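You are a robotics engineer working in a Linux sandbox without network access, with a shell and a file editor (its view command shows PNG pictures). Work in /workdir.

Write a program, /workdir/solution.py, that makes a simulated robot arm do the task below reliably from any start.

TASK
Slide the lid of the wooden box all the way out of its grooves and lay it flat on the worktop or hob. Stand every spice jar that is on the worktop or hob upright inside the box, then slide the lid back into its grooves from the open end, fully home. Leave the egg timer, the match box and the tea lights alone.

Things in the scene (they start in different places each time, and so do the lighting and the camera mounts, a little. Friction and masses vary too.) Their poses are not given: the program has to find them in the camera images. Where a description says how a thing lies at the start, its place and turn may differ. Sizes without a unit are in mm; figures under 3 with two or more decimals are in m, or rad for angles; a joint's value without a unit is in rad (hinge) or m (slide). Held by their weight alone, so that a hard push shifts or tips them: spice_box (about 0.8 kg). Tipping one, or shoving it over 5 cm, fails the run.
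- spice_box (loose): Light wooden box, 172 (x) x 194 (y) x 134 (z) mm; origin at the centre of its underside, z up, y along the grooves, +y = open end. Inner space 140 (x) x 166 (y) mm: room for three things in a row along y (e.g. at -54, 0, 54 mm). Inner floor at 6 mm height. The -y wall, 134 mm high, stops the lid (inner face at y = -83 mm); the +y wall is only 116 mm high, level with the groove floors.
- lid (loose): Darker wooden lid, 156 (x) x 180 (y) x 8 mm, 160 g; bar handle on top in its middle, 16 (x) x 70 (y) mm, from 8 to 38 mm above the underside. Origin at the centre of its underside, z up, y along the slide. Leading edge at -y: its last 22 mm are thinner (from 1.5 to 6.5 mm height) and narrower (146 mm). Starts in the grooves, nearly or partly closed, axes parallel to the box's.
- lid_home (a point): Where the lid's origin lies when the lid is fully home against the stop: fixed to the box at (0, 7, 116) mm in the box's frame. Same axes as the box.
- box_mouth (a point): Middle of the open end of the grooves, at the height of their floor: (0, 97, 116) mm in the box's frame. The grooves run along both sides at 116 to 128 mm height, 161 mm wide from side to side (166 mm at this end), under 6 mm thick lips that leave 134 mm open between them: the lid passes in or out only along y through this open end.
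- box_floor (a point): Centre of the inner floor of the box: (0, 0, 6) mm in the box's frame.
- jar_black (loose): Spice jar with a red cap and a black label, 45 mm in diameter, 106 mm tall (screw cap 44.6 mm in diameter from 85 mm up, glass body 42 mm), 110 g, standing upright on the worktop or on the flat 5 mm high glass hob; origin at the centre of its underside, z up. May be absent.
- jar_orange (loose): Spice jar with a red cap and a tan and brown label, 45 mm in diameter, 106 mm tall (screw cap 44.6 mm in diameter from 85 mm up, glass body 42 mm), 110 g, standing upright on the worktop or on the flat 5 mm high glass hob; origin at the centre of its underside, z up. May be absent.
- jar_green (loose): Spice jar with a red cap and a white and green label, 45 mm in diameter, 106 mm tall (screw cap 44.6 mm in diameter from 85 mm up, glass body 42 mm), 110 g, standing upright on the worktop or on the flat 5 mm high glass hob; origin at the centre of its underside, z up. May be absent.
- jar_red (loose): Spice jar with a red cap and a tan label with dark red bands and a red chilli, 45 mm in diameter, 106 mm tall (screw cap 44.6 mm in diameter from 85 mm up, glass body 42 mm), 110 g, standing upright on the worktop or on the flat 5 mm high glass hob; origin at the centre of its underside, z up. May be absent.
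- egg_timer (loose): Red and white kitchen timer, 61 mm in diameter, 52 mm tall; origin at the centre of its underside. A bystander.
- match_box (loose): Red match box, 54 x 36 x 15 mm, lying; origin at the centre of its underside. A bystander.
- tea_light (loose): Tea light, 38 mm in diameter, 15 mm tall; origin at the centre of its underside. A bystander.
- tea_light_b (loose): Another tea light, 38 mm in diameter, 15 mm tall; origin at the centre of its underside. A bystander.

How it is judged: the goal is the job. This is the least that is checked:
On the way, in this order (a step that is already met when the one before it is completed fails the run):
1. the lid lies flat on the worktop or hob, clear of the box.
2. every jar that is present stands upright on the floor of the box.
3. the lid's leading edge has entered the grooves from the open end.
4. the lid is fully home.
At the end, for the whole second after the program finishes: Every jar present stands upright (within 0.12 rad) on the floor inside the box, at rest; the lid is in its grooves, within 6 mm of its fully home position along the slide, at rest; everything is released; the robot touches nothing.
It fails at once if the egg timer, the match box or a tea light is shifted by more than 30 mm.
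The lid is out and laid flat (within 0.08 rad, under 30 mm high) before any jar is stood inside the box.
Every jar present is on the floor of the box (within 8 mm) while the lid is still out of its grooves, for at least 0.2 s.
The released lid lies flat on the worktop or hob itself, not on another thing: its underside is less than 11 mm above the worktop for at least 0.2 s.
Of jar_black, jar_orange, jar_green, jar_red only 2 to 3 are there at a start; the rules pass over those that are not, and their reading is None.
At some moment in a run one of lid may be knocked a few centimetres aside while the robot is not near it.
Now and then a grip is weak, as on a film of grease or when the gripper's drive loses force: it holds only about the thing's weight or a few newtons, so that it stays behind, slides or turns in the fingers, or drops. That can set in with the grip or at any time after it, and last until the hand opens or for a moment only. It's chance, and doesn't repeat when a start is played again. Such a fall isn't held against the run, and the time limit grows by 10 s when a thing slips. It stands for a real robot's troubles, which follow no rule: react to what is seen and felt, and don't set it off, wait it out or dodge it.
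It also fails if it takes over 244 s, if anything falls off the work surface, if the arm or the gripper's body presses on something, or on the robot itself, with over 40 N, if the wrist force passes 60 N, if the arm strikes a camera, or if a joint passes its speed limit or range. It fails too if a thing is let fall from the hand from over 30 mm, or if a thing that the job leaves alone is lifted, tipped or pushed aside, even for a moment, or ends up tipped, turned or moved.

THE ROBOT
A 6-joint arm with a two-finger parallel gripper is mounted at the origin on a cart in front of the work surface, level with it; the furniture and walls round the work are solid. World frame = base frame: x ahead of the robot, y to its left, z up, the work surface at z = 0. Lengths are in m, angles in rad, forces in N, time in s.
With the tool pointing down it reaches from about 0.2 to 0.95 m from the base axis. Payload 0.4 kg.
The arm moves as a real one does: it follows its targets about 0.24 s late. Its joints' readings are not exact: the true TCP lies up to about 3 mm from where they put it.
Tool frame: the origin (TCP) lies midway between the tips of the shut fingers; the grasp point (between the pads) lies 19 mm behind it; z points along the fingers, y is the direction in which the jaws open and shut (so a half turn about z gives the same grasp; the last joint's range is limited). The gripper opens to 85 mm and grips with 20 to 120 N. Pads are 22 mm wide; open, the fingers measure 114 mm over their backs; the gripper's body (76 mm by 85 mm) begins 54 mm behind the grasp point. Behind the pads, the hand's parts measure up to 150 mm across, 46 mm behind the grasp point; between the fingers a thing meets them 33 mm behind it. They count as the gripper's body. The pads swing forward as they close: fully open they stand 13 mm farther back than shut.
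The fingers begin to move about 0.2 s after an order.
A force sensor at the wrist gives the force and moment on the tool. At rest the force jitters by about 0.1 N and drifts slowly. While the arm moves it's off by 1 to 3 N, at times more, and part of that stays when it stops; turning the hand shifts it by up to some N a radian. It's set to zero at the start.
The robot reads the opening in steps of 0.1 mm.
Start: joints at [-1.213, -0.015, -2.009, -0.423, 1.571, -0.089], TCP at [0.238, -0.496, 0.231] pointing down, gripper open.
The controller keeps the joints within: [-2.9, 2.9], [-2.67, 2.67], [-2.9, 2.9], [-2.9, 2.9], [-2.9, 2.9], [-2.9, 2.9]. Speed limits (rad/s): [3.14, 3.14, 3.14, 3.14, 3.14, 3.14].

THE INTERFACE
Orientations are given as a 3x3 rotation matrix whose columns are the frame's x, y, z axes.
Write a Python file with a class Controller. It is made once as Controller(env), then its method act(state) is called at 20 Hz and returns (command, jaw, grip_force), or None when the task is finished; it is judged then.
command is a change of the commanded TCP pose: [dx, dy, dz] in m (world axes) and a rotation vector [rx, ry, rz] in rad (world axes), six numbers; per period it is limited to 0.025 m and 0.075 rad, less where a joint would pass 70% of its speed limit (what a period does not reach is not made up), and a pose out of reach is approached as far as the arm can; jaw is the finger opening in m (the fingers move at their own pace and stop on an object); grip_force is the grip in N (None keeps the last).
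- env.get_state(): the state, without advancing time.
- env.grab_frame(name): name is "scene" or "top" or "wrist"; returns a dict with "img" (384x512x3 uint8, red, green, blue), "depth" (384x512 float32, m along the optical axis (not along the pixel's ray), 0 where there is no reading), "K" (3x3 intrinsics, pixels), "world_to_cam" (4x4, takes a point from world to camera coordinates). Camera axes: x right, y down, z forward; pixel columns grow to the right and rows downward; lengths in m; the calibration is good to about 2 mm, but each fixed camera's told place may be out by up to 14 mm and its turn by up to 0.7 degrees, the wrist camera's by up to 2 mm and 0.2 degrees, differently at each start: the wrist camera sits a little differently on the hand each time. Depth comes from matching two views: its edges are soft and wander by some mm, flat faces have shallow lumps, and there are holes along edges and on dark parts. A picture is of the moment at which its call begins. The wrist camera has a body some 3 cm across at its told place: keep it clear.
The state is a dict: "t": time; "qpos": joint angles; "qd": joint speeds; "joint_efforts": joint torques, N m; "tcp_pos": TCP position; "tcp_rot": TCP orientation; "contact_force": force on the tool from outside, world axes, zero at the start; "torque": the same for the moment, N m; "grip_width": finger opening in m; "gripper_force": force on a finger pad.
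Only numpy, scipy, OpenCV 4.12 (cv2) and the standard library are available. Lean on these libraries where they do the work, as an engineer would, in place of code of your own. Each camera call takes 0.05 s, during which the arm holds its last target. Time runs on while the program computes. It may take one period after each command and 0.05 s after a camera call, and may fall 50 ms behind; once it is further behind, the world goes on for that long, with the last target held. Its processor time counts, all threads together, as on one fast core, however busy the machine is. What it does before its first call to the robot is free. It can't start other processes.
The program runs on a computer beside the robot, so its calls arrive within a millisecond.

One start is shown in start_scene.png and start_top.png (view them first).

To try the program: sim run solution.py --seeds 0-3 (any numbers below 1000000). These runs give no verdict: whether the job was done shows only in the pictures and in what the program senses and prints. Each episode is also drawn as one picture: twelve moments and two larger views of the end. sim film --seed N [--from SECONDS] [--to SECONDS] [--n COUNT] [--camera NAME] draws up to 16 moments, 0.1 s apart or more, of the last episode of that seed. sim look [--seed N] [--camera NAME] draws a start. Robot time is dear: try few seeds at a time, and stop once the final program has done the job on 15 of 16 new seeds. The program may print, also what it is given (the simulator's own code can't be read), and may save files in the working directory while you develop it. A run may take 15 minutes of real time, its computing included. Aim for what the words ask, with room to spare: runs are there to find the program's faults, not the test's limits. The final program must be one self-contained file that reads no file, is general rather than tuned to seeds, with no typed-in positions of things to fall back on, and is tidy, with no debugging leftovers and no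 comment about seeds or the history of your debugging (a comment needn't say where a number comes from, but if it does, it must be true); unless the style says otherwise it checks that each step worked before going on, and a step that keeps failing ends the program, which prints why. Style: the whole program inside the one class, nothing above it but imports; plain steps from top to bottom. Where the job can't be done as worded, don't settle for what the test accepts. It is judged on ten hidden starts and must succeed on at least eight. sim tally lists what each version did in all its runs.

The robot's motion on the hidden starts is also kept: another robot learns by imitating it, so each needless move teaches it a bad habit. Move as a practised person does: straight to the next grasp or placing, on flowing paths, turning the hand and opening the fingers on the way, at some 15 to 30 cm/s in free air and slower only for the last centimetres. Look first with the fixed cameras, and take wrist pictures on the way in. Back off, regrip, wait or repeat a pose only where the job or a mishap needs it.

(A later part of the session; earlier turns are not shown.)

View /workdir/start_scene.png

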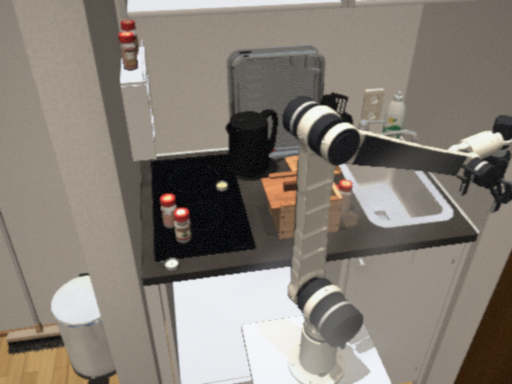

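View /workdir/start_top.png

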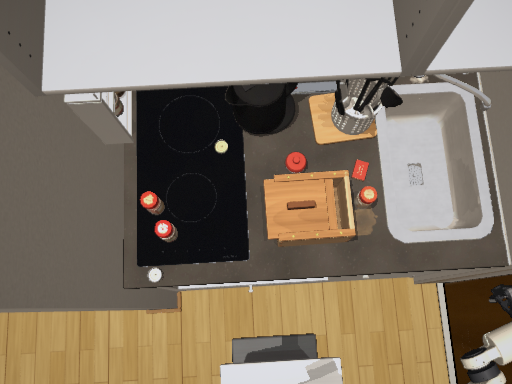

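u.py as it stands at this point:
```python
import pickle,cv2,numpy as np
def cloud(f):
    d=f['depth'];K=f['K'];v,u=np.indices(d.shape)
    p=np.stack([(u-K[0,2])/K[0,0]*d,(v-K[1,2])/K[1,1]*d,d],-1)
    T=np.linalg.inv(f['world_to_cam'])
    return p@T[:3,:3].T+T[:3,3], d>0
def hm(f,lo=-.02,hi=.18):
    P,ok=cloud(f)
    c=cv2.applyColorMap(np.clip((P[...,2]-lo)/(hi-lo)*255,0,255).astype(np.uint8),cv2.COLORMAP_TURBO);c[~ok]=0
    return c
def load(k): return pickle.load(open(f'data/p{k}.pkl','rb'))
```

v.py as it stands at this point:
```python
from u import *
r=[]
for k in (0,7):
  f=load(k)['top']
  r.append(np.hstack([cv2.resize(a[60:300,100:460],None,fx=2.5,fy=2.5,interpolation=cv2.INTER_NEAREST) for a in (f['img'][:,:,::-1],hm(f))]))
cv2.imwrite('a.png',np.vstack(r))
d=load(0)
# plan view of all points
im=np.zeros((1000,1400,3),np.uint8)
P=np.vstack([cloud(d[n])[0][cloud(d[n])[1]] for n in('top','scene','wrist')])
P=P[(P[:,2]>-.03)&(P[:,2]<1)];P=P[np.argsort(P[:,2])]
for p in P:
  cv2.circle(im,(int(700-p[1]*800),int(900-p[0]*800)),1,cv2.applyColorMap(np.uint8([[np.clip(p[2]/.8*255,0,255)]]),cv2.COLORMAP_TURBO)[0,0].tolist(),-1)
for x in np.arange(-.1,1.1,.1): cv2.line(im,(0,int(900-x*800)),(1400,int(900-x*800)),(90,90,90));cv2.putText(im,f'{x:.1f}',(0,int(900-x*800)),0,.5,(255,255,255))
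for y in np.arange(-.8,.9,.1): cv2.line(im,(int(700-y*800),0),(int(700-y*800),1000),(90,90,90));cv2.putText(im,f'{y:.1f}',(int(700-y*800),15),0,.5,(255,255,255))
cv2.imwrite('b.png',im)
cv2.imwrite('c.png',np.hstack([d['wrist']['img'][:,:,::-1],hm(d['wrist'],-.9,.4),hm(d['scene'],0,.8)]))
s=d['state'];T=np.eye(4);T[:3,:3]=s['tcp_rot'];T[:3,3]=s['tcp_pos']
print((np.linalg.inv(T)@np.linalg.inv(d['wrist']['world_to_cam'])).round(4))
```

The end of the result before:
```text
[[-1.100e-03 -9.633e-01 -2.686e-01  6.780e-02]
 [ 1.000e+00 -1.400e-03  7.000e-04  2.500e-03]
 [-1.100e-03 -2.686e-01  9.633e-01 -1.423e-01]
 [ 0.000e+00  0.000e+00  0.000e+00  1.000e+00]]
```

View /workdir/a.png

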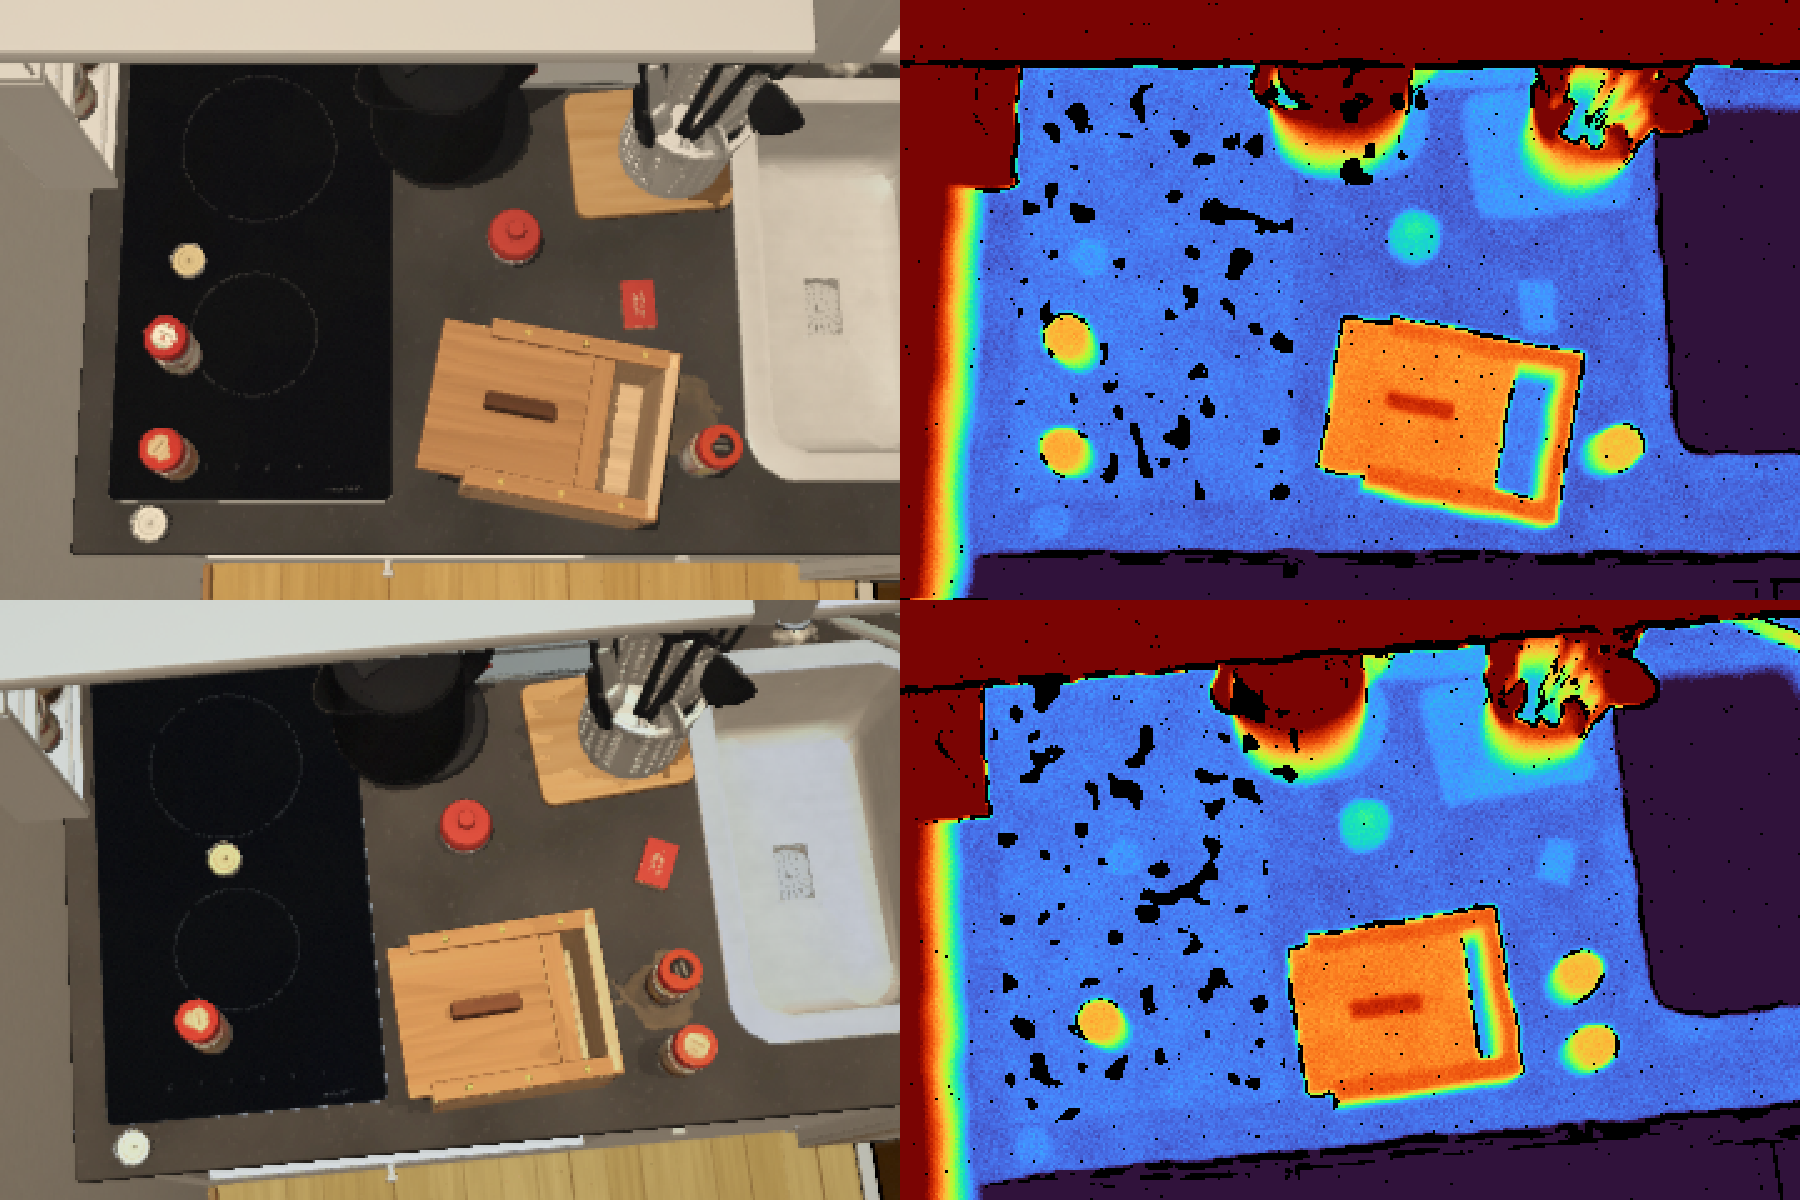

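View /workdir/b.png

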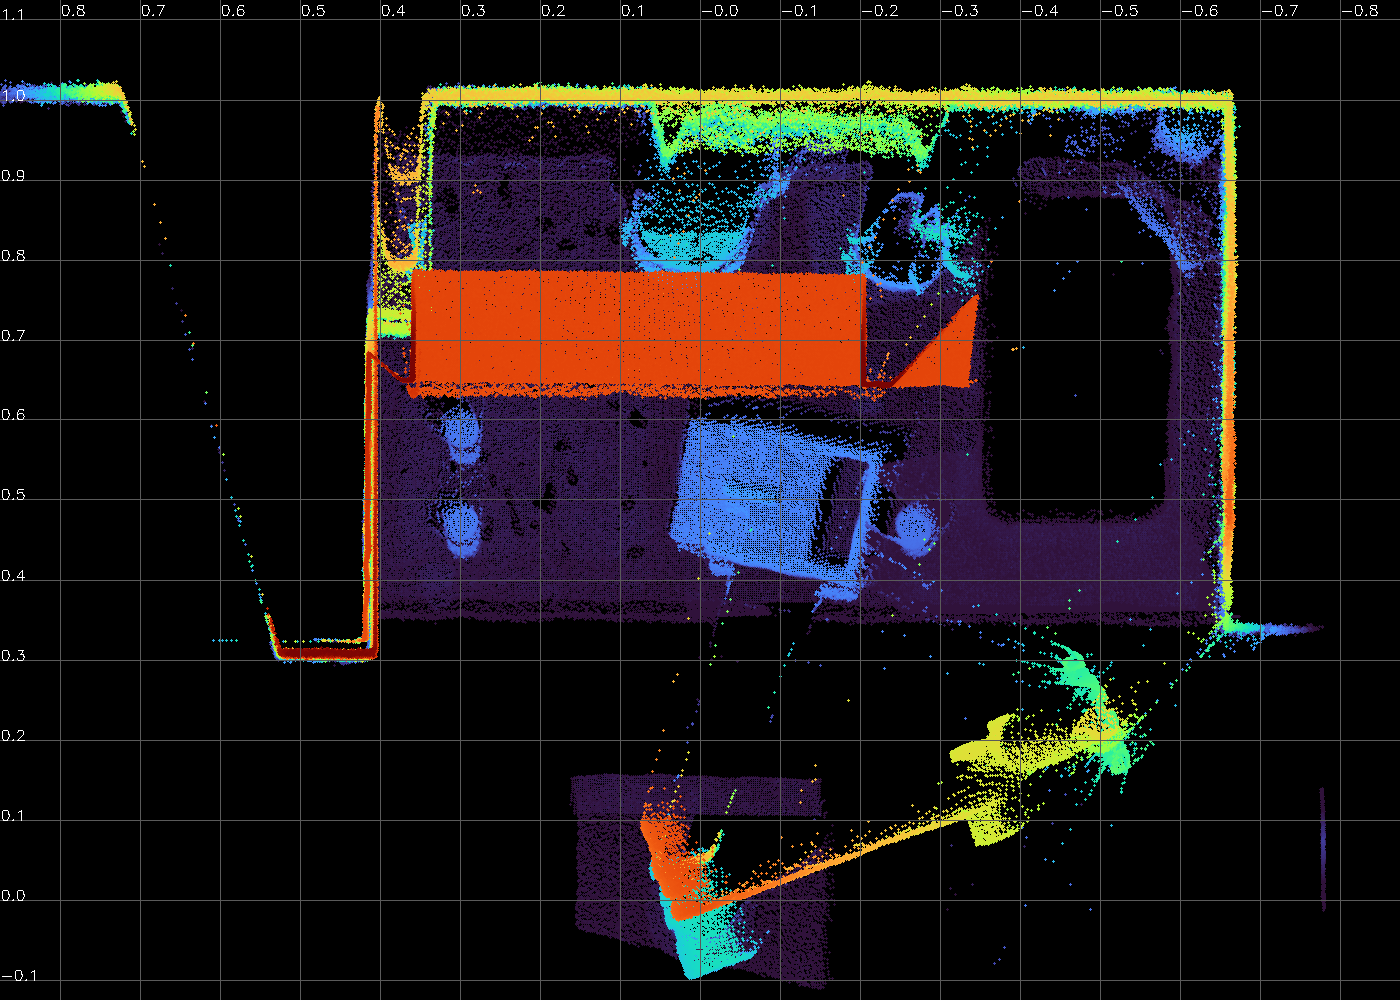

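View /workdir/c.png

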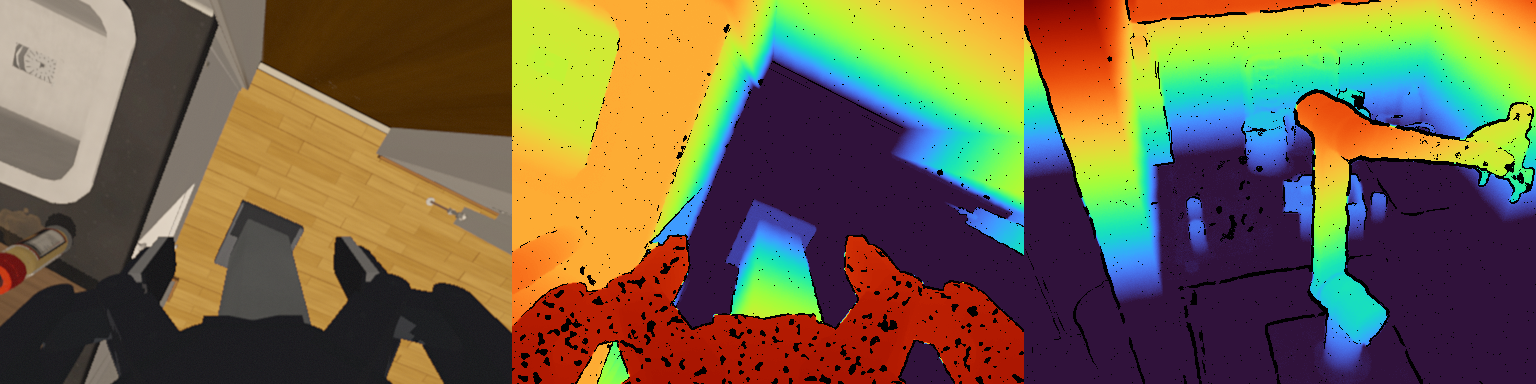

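```bash
cd /workdir; cat > probe2.py <<'E'
import numpy as np, pickle
from scipy.spatial.transform import Rotation as Rot
def down(y): return np.array([[np.cos(y),np.sin(y),0],[np.sin(y),-np.cos(y),0],[0,0,-1]])
class Controller:
    def __init__(s, env):
        s.env=env; s.g=s.run(); s.log=[]; s.fr=[]; s.jaw=.085
    def act(s,st):
        s.st=st
        c=next(s.g,None)
        if c is None:
            pickle.dump((s.log,s.fr),open('data/e.pkl','wb')); return None
        s.log.append((st,s.p.copy(),s.R.copy(),s.jaw))
        return c,s.jaw,40
    def mv(s,p,R,T,wait=12):
        p0,R0=s.p.copy(),s.R.copy(); w=Rot.from_matrix(R@R0.T).as_rotvec(); n=int(T*20); a0=0
        for i in range(1,n+1):
            u=i/n; a=u*u*(3-2*u); d=(np.array(p)-p0)*(a-a0); r=w*(a-a0); a0=a
            s.p=s.p+d; s.R=Rot.from_rotvec(r).as_matrix()@s.R
            yield np.r_[d,r]
        for i in range(wait): yield np.zeros(6)
    def pic(s,*ns):
        s.fr.append((s.env.get_state(),{n:s.env.grab_frame(n) for n in ns}))
    def run(s):
        s.p=s.st['tcp_pos'].copy(); s.R=s.st['tcp_rot'].copy()
        Y=down(-np.pi/2-.17)
        yield from s.mv([.47,-.12,.28],Y,2.2,0); s.pic('wrist')
        yield from s.mv([.47,-.12,.28],Y,.6,0); s.pic('wrist','top','scene')
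        s.jaw=.045
        yield from s.mv([.505,-.055,.22],Y,1.); s.pic('wrist')
        yield from s.mv([.505,-.055,.175],Y,1.); s.pic('wrist')
        s.jaw=.062
        yield from s.mv([.47,.29,.2],Y,2.); s.pic('wrist','scene','top')
        yield from s.mv([.47,.29,.14],down(-.6),1.5); s.pic('wrist','scene')
        R=Rot.from_rotvec([0,.7,0]).as_matrix()@down(-.2)
        yield from s.mv([.5,.1,.25],R,2.); s.pic('scene')
        R=Rot.from_rotvec([.7,0,0]).as_matrix()@down(-1.5)
        yield from s.mv([.5,.1,.25],R,2.5); s.pic('scene')
E
sim run probe2.py --seeds 0-0; ls pics
cat > v.py <<'E'
from u import *
from scipy.spatial.transform import Rotation as Rot
log,fr=pickle.load(open('data/e.pkl','rb'))
np.set_printoptions(precision=4,suppress=True,linewidth=200)
for st,p,R,j in log[:130:2]+log[130::10]: print(round(st['t'],2),p,(st['tcp_pos']-p)*1e3,Rot.from_matrix(st['tcp_rot']@R.T).as_rotvec(),st['contact_force'].round(1),j,st['grip_width'])
w=[(s,f['wrist']) for s,f in fr if 'wrist' in f]
for s,f in w:
  T=np.eye(4);T[:3,:3]=s['tcp_rot'];T[:3,3]=s['tcp_pos']
  print((np.linalg.inv(T)@np.linalg.inv(f['world_to_cam']))[:3,3])
a=[np.vstack([f['img'][:,:,::-1],hm(f,.09,.16)]) for s,f in w]
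cv2.imwrite('a.png',np.vstack([np.hstack(a[:3]),np.hstack(a[3:])]))
a=[f[n]['img'][:,:,::-1] for s,f in fr for n in f if n!='wrist']
cv2.imwrite('b.png',np.vstack([np.hstack(a[:3]),np.hstack(a[3:6])]))
E
python3 v.py
```

View /workdir/a.png

View /workdir/b.png

```text
seed 0: ran (18.35 s)
  peaks (forces smoothed over 0.04 s; joint_speed as a share of its limit): {'wrist_N': 1.0, 'joint_speed': 0.35}
seed 0 drawn, picture: /workdir/pics/film_13_0.png
1 run
film_13_0.png
0.0 [ 0.2372 -0.4934  0.2288] [-0.3558 -0.5707 -0.0783] [0.     0.     0.0009] [0. 0. 0.] 0.085 0.085384
0.1 [ 0.24   -0.489   0.2294] [-3.1078 -4.96   -0.667 ] [0.0001 0.     0.0082] [-0.  -0.1  0. ] 0.085 0.085384
0.2 [ 0.2452 -0.4806  0.2305] [ -8.3435 -13.3444  -1.1484] [-0.0009 -0.0004  0.0196] [-0.5  0.2 -0.3] 0.085 0.085384
0.3 [ 0.2527 -0.4686  0.2322] [-14.5874 -24.1323  -0.7004] [-0.0049  0.      0.0327] [-0.4 -0.5  0.3] 0.085 0.08496799999999999
0.4 [ 0.2621 -0.4534  0.2343] [-19.7733 -33.9152  -1.2714] [-0.0074 -0.0008  0.0479] [-0.7 -0.4  0.3] 0.085 0.08496799999999999
0.5 [ 0.2733 -0.4355  0.2367] [-24.5777 -42.6635  -2.2421] [-0.0083 -0.0014  0.0622] [-0.3 -0.3  0.1] 0.085 0.08496799999999999
0.6 [ 0.2859 -0.4153  0.2395] [-29.0764 -50.404   -3.2802] [-0.0081 -0.0013  0.0749] [-0.8 -0.5 -0.2] 0.085 0.08496799999999999
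0.7 [ 0.2997 -0.3932  0.2425] [-32.9601 -57.1907  -4.1021] [-0.0081 -0.0013  0.0863] [-0.9 -0.3 -0.2] 0.085 0.08496799999999999
0.8 [ 0.3144 -0.3696  0.2458] [-36.1274 -62.8436  -4.7902] [-0.008  -0.0013  0.0958] [-0.5  0.  -0.7] 0.085 0.08496799999999999
0.9 [ 0.3297 -0.345   0.2491] [-38.5486 -67.3444  -5.3   ] [-0.008  -0.0015  0.1034] [-0.5 -0.7 -0.5] 0.085 0.08496799999999999
1.0 [ 0.3455 -0.3197  0.2526] [-40.2873 -70.6807  -5.7102] [-0.008  -0.0015  0.1089] [ 0.2  0.  -0.9] 0.085 0.08496799999999999
1.1 [ 0.3614 -0.2942  0.2561] [-41.3451 -72.8463  -5.9691] [-0.008  -0.0013  0.1125] [ 0.3 -0.2 -0.5] 0.085 0.08496799999999999
1.2 [ 0.3771 -0.269   0.2596] [-41.7112 -73.8191  -6.0973] [-0.0081 -0.0012  0.1142] [ 1.2  0.7 -0.6] 0.085 0.08496799999999999
1.3 [ 0.3925 -0.2443  0.2629] [-41.4092 -73.6175  -6.071 ] [-0.0081 -0.0011  0.1139] [-0.9 -0.3 -0.4] 0.085 0.08496799999999999
1.4 [ 0.4072 -0.2208  0.2662] [-40.4024 -72.1639  -5.8988] [-0.0081 -0.001   0.1117] [ 0.4  1.3 -0.6] 0.085 0.08496799999999999
1.5 [ 0.421  -0.1986  0.2692] [-38.7781 -69.0361  -6.0772] [-0.0074 -0.0005  0.1082] [0.9 0.9 0. ] 0.085 0.08496799999999999
1.6 [ 0.4336 -0.1784  0.272 ] [-36.9713 -63.3517  -7.9115] [-0.0041  0.0025  0.1042] [ 0.6  0.8 -0.2] 0.085 0.08496799999999999
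1.7 [ 0.4447 -0.1605  0.2744] [-34.079  -57.4389  -7.8624] [-0.0012  0.0018  0.0966] [ 0.5 -0.3 -0.5] 0.085 0.08496799999999999
1.8 [ 0.4542 -0.1454  0.2765] [-30.3764 -50.846   -5.8677] [-0.0016 -0.0007  0.0862] [ 0.1  0.  -0.3] 0.085 0.08496799999999999
1.9 [ 0.4617 -0.1334  0.2782] [-26.1445 -43.3069  -4.4906] [-0.0019 -0.0009  0.0741] [ 1.3 -0.4 -0.1] 0.085 0.08496799999999999
2.0 [ 0.4669 -0.125   0.2793] [-21.156  -34.5575  -3.2389] [-0.002  -0.0006  0.06  ] [ 0.9 -0.2 -0.1] 0.085 0.08496799999999999
2.1 [ 0.4696 -0.1206  0.2799] [-15.3754 -24.6074  -1.854 ] [-0.002  -0.0004  0.0439] [ 0.7 -0.1  0.3] 0.085 0.08496799999999999
2.2 [ 0.47 -0.12  0.28] [ -9.1664 -14.0324  -0.4221] [-0.0022 -0.0002  0.0268] [ 0.2 -0.1  0. ] 0.085 0.08496799999999999
2.35 [ 0.47 -0.12  0.28] [-3.2947 -4.715   1.0801] [-0.0037  0.0006  0.0109] [ 1.1 -0.3 -0.6] 0.085 0.08496799999999999
2.45 [ 0.47 -0.12  0.28] [-1.2605 -2.7323  1.8296] [-0.0051  0.0009  0.0054] [ 0.8  0.  -0.3] 0.085 0.08496799999999999
2.55 [ 0.47 -0.12  0.28] [-0.2266 -2.1309  2.1828] [-0.0059  0.0012  0.0023] [ 0.9 -0.5 -0.3] 0.085 0.08496799999999999
2.65 [ 0.47 -0.12  0.28] [ 0.2743 -2.0573  2.3358] [-0.0063  0.0015  0.0007] [ 1.2 -0.5 -0.3] 0.085 0.08496799999999999
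2.75 [ 0.47 -0.12  0.28] [ 0.5123 -2.1129  2.4235] [-0.0066  0.0016 -0.0001] [ 0.9 -0.4 -0.4] 0.085 0.08496799999999999
2.85 [ 0.4703 -0.1195  0.2796] [ 0.3887 -2.6168  2.9187] [-0.0068  0.0017 -0.0004] [ 0.9 -0.6 -0.3] 0.045 0.08496799999999999
3.1 [ 0.4721 -0.1161  0.2764] [-1.3645 -6.0506  6.1897] [-0.0071  0.0017 -0.0004] [ 1.1 -0.4 -0.3] 0.045 0.08496799999999999
3.2 [ 0.4755 -0.1098  0.2706] [ -4.5488 -11.9136  11.5103] [-0.0069  0.0025 -0.0011] [ 0.8 -0.7 -0.2] 0.045 0.08496799999999999
3.3 [ 0.4799 -0.1017  0.2631] [ -7.5608 -19.9637  18.3438] [-0.0103  0.0016 -0.0038] [ 0.9 -1.  -0.2] 0.045 0.07279999999999999
3.4 [ 0.4849 -0.0924  0.2545] [ -9.4183 -25.0375  24.1484] [-0.0123 -0.0008 -0.0029] [ 0.3 -0.9  0.6] 0.045 0.05855199999999999
3.5 [ 0.4901 -0.0826  0.2455] [-11.3978 -27.6612  26.3196] [-0.0109  0.0004 -0.0019] [ 1.  -0.1 -0.5] 0.045 0.045447999999999995
3.6 [ 0.4951 -0.0733  0.2369] [-12.2842 -28.3706  26.8377] [-0.0095  0.0012 -0.0009] [ 0.3 -0.5 -1. ] 0.045 0.045031999999999996
3.7 [ 0.4995 -0.0652  0.2294] [-12.0238 -27.2555  25.748 ] [-0.0085  0.0017 -0.0002] [ 0.8 -0.7  0.1] 0.045 0.045031999999999996
3.8 [ 0.5029 -0.0589  0.2236] [-10.4735 -23.7046  22.8875] [-0.0057  0.0015  0.0002] [ 1.1 -0.8  0.3] 0.045 0.045031999999999996
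3.9 [ 0.5047 -0.0555  0.2204] [ -7.762  -17.7843  18.1602] [-0.0037  0.0013  0.0014] [ 1.1 -0.7 -0.9] 0.045 0.045031999999999996
4.0 [ 0.505 -0.055  0.22 ] [-4.2138 -9.9366 11.9679] [-0.0041  0.0016  0.0039] [ 0.4  1.4 -0.3] 0.045 0.045031999999999996
4.1 [ 0.505 -0.055  0.22 ] [-1.765  -5.6404  7.3176] [-0.0053  0.0019  0.0029] [ 1.1 -0.3 -0.4] 0.045 0.045031999999999996
4.2 [ 0.505 -0.055  0.22 ] [-0.3612 -3.4899  4.8445] [-0.0061  0.0017  0.0018] [ 1.1 -0.3 -0. ] 0.045 0.045031999999999996
4.3 [ 0.505 -0.055  0.22 ] [ 0.3375 -2.6405  3.7318] [-0.0065  0.0014  0.0008] [ 1.2 -0.4 -0.2] 0.045 0.045031999999999996
4.4 [ 0.505 -0.055  0.22 ] [ 0.6338 -2.3682  3.2093] [-0.0069  0.0013  0.0002] [ 0.7 -0.4 -0.4] 0.045 0.045031999999999996
4.5 [ 0.505 -0.055  0.22 ] [ 0.7504 -2.3019  2.9517] [-0.007   0.0013 -0.0002] [ 1.  -0.5 -0.4] 0.045 0.045031999999999996
4.6 [ 0.505  -0.055   0.2197] [ 0.7858 -2.2411  3.1286] [-0.0071  0.0014 -0.0003] [ 0.9 -0.4 -0.3] 0.045 0.045031999999999996
4.75 [ 0.505  -0.055   0.2173] [ 0.7997 -2.197   5.4123] [-0.0072  0.0015 -0.0003] [ 0.8 -0.6 -0.1] 0.045 0.045031999999999996
4.85 [ 0.505 -0.055  0.213] [ 0.8615 -2.1496  9.3461] [-0.0072  0.0013 -0.0003] [ 0.9 -0.7 -0.3] 0.045 0.045031999999999996
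4.95 [ 0.505  -0.055   0.2073] [ 0.9035 -2.1268 13.4724] [-0.0073  0.0012 -0.0002] [ 0.9 -0.3 -0.2] 0.045 0.045031999999999996
5.05 [ 0.505  -0.055   0.2009] [ 0.894 -2.092 16.873] [-0.0073  0.0013 -0.0001] [ 0.9 -0.6  0. ] 0.045 0.045031999999999996
5.15 [ 0.505  -0.055   0.1941] [ 0.8639 -2.0721 19.1143] [-0.0072  0.0016 -0.0001] [-0.  -0.8 -0.5] 0.045 0.045031999999999996
5.25 [ 0.505  -0.055   0.1877] [ 0.8522 -2.0615 20.0201] [-0.0072  0.0018 -0.0001] [ 0.8 -1.3  0.2] 0.045 0.045031999999999996
5.35 [ 0.505 -0.055  0.182] [ 0.8371 -2.0573 19.5329] [-0.0072  0.0019 -0.0001] [ 0.9 -0.2  0.4] 0.045 0.045031999999999996
5.45 [ 0.505  -0.055   0.1777] [ 0.8101 -2.0503 17.5655] [-0.0071  0.002  -0.0001] [ 0.7 -0.6  0.1] 0.045 0.045031999999999996
5.55 [ 0.505  -0.055   0.1753] [ 0.7876 -2.0443 14.1326] [-0.0071  0.0021 -0.0001] [ 0.9 -0.2  0.4] 0.045 0.045031999999999996
5.65 [ 0.505 -0.055  0.175] [ 0.7567 -2.034   9.5524] [-0.0071  0.0022 -0.0001] [ 0.5 -0.3  0. ] 0.045 0.045031999999999996
5.75 [ 0.505 -0.055  0.175] [ 0.7235 -2.0336  6.0816] [-0.0071  0.0022 -0.0001] [ 1.1 -0.6 -0. ] 0.045 0.045031999999999996
5.85 [ 0.505 -0.055  0.175] [ 0.777  -2.0321  4.2552] [-0.0072  0.0019 -0.    ] [ 1.  -0.3 -0.3] 0.045 0.045031999999999996
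5.95 [ 0.505 -0.055  0.175] [ 0.8332 -2.0462  3.4223] [-0.0072  0.0016 -0.0001] [ 1.2 -0.4 -0.1] 0.045 0.045031999999999996
6.05 [ 0.505 -0.055  0.175] [ 0.8509 -2.0539  3.036 ] [-0.0073  0.0015 -0.0001] [ 0.9 -0.4 -0.1] 0.045 0.045031999999999996
6.15 [ 0.505 -0.055  0.175] [ 0.8473 -2.0519  2.8492] [-0.0073  0.0015 -0.0001] [ 1.  -0.3 -0.3] 0.045 0.045031999999999996
6.25 [ 0.5049 -0.0544  0.175 ] [ 0.9009 -2.6913  2.7003] [-0.0073  0.0015 -0.0001] [ 0.9 -0.3 -0.2] 0.062 0.045031999999999996
6.4 [ 0.5044 -0.0495  0.1754] [ 1.3719 -7.5688  2.2581] [-0.0073  0.0016 -0.    ] [ 1.  -0.3 -0.3] 0.062 0.045031999999999996
6.5 [ 0.5035 -0.0402  0.1761] [  2.1929 -16.6214   1.4191] [-0.0072  0.0019 -0.0014] [ 0.8 -0.3 -0.1] 0.062 0.045031999999999996
6.6 [ 0.5022 -0.027   0.177 ] [  2.9941 -28.7577  -0.1218] [-0.0114  0.0039 -0.0039] [ 0.7 -1.1 -0.3] 0.062 0.05813599999999999
6.7 [ 0.5005 -0.0105  0.1782] [  4.3763 -38.2574  -0.893 ] [-0.0114  0.0031 -0.0029] [ 1.9 -0.9  0.2] 0.062 0.061984
6.8 [0.4985 0.0089 0.1796] [  5.4453 -46.634   -1.2996] [-0.0099  0.0027 -0.0019] [ 0.5 -1.  -0.4] 0.062 0.061984
7.3 [0.4862 0.1304 0.1884] [  7.9332 -72.3533  -3.9415] [-0.0088  0.0038  0.0003] [ 0.9 -0.9 -0.3] 0.062 0.061984
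7.8 [0.4745 0.2455 0.1968] [  5.2112 -61.7642  -3.0368] [-0.0039  0.0042  0.0033] [1.1 0.1 0.1] 0.062 0.061984
8.3 [0.47 0.29 0.2 ] [  0.6277 -17.1466   0.8923] [-0.0053  0.0034  0.0032] [ 1.2 -0.3  0.1] 0.062 0.061984
8.8 [0.47 0.29 0.2 ] [ 0.8557 -2.5972  2.4804] [-0.0071  0.0019 -0.0005] [ 1.  -0.4 -0.2] 0.062 0.061984
9.45 [0.47  0.29  0.187] [ 2.0134 -1.4321 14.3707] [-0.0062 -0.0013 -0.1861] [ 0.8 -0.3  0.4] 0.062 0.061984
9.95 [0.47   0.29   0.1583] [ 2.6251 -1.1198 21.4369] [-0.0048 -0.0056 -0.306 ] [-0.2  0.3 -0.4] 0.062 0.061984
10.45 [0.47   0.29   0.1402] [ 2.6269 -1.1157 12.9754] [-0.0037 -0.0081 -0.1501] [-1.   0.8 -0.5] 0.062 0.061984
10.95 [0.47 0.29 0.14] [ 1.3978 -1.6662  3.6502] [-0.0044 -0.007  -0.003 ] [-0.9  0.1 -0.2] 0.062 0.061984
11.55 [0.4724 0.2746 0.1489] [-2.9629 11.1546 -7.9541] [-0.0161 -0.0497 -0.0247] [-1.3  0.4 -0.4] 0.062 0.061984
12.05 [0.4817 0.2162 0.1827] [ -5.0441  31.8754 -20.7334] [-0.0388 -0.1321 -0.0674] [-1.3  0.4 -0.9] 0.062 0.061984
12.55 [0.4926 0.1472 0.2227] [ -4.8533  34.9915 -20.5435] [-0.04   -0.1482 -0.0719] [-1.5  0.8  1.1] 0.062 0.061984
13.05 [0.4995 0.103  0.2482] [ -2.3002  16.3696 -10.112 ] [-0.0234 -0.0862 -0.0417] [-1.2 -0.7  0.9] 0.062 0.061984
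13.55 [0.5  0.1  0.25] [ 0.4959 -2.0382  1.9938] [-0.0035 -0.0112 -0.0013] [-1.8  0.1  0.7] 0.062 0.061984
14.1 [0.5  0.1  0.25] [ 0.7594 -1.9287  2.5724] [-0.0052 -0.0035  0.0385] [-1.7 -0.1  1. ] 0.062 0.061984
14.6 [0.5  0.1  0.25] [ 1.0783 -1.7779  2.4375] [-0.02    0.0089  0.1601] [-1.3 -0.   0.7] 0.062 0.061984
15.1 [0.5  0.1  0.25] [ 0.7879 -2.3597  2.4435] [-0.0307  0.0165  0.2194] [-1.   0.7  1.3] 0.062 0.061984
15.6 [0.5  0.1  0.25] [ 1.3493 -4.1851  2.4296] [-0.0323  0.0187  0.2044] [ 0.4 -0.4  1. ] 0.062 0.061984
16.1 [0.5  0.1  0.25] [ 1.4455 -4.3181  2.5112] [-0.0237  0.0137  0.12  ] [ 0.6 -0.2  0.9] 0.062 0.061984
16.6 [0.5  0.1  0.25] [ 1.0311 -3.384   2.7013] [-0.0093  0.0019  0.0067] [ 0.6 -0.3  1. ] 0.062 0.061984
[ 0.0678  0.0025 -0.1423]
[ 0.0678  0.0025 -0.1423]
[ 0.0678  0.0025 -0.1423]
[ 0.0678  0.0025 -0.1423]
[ 0.0678  0.0025 -0.1423]
[ 0.0678  0.0025 -0.1423]
```

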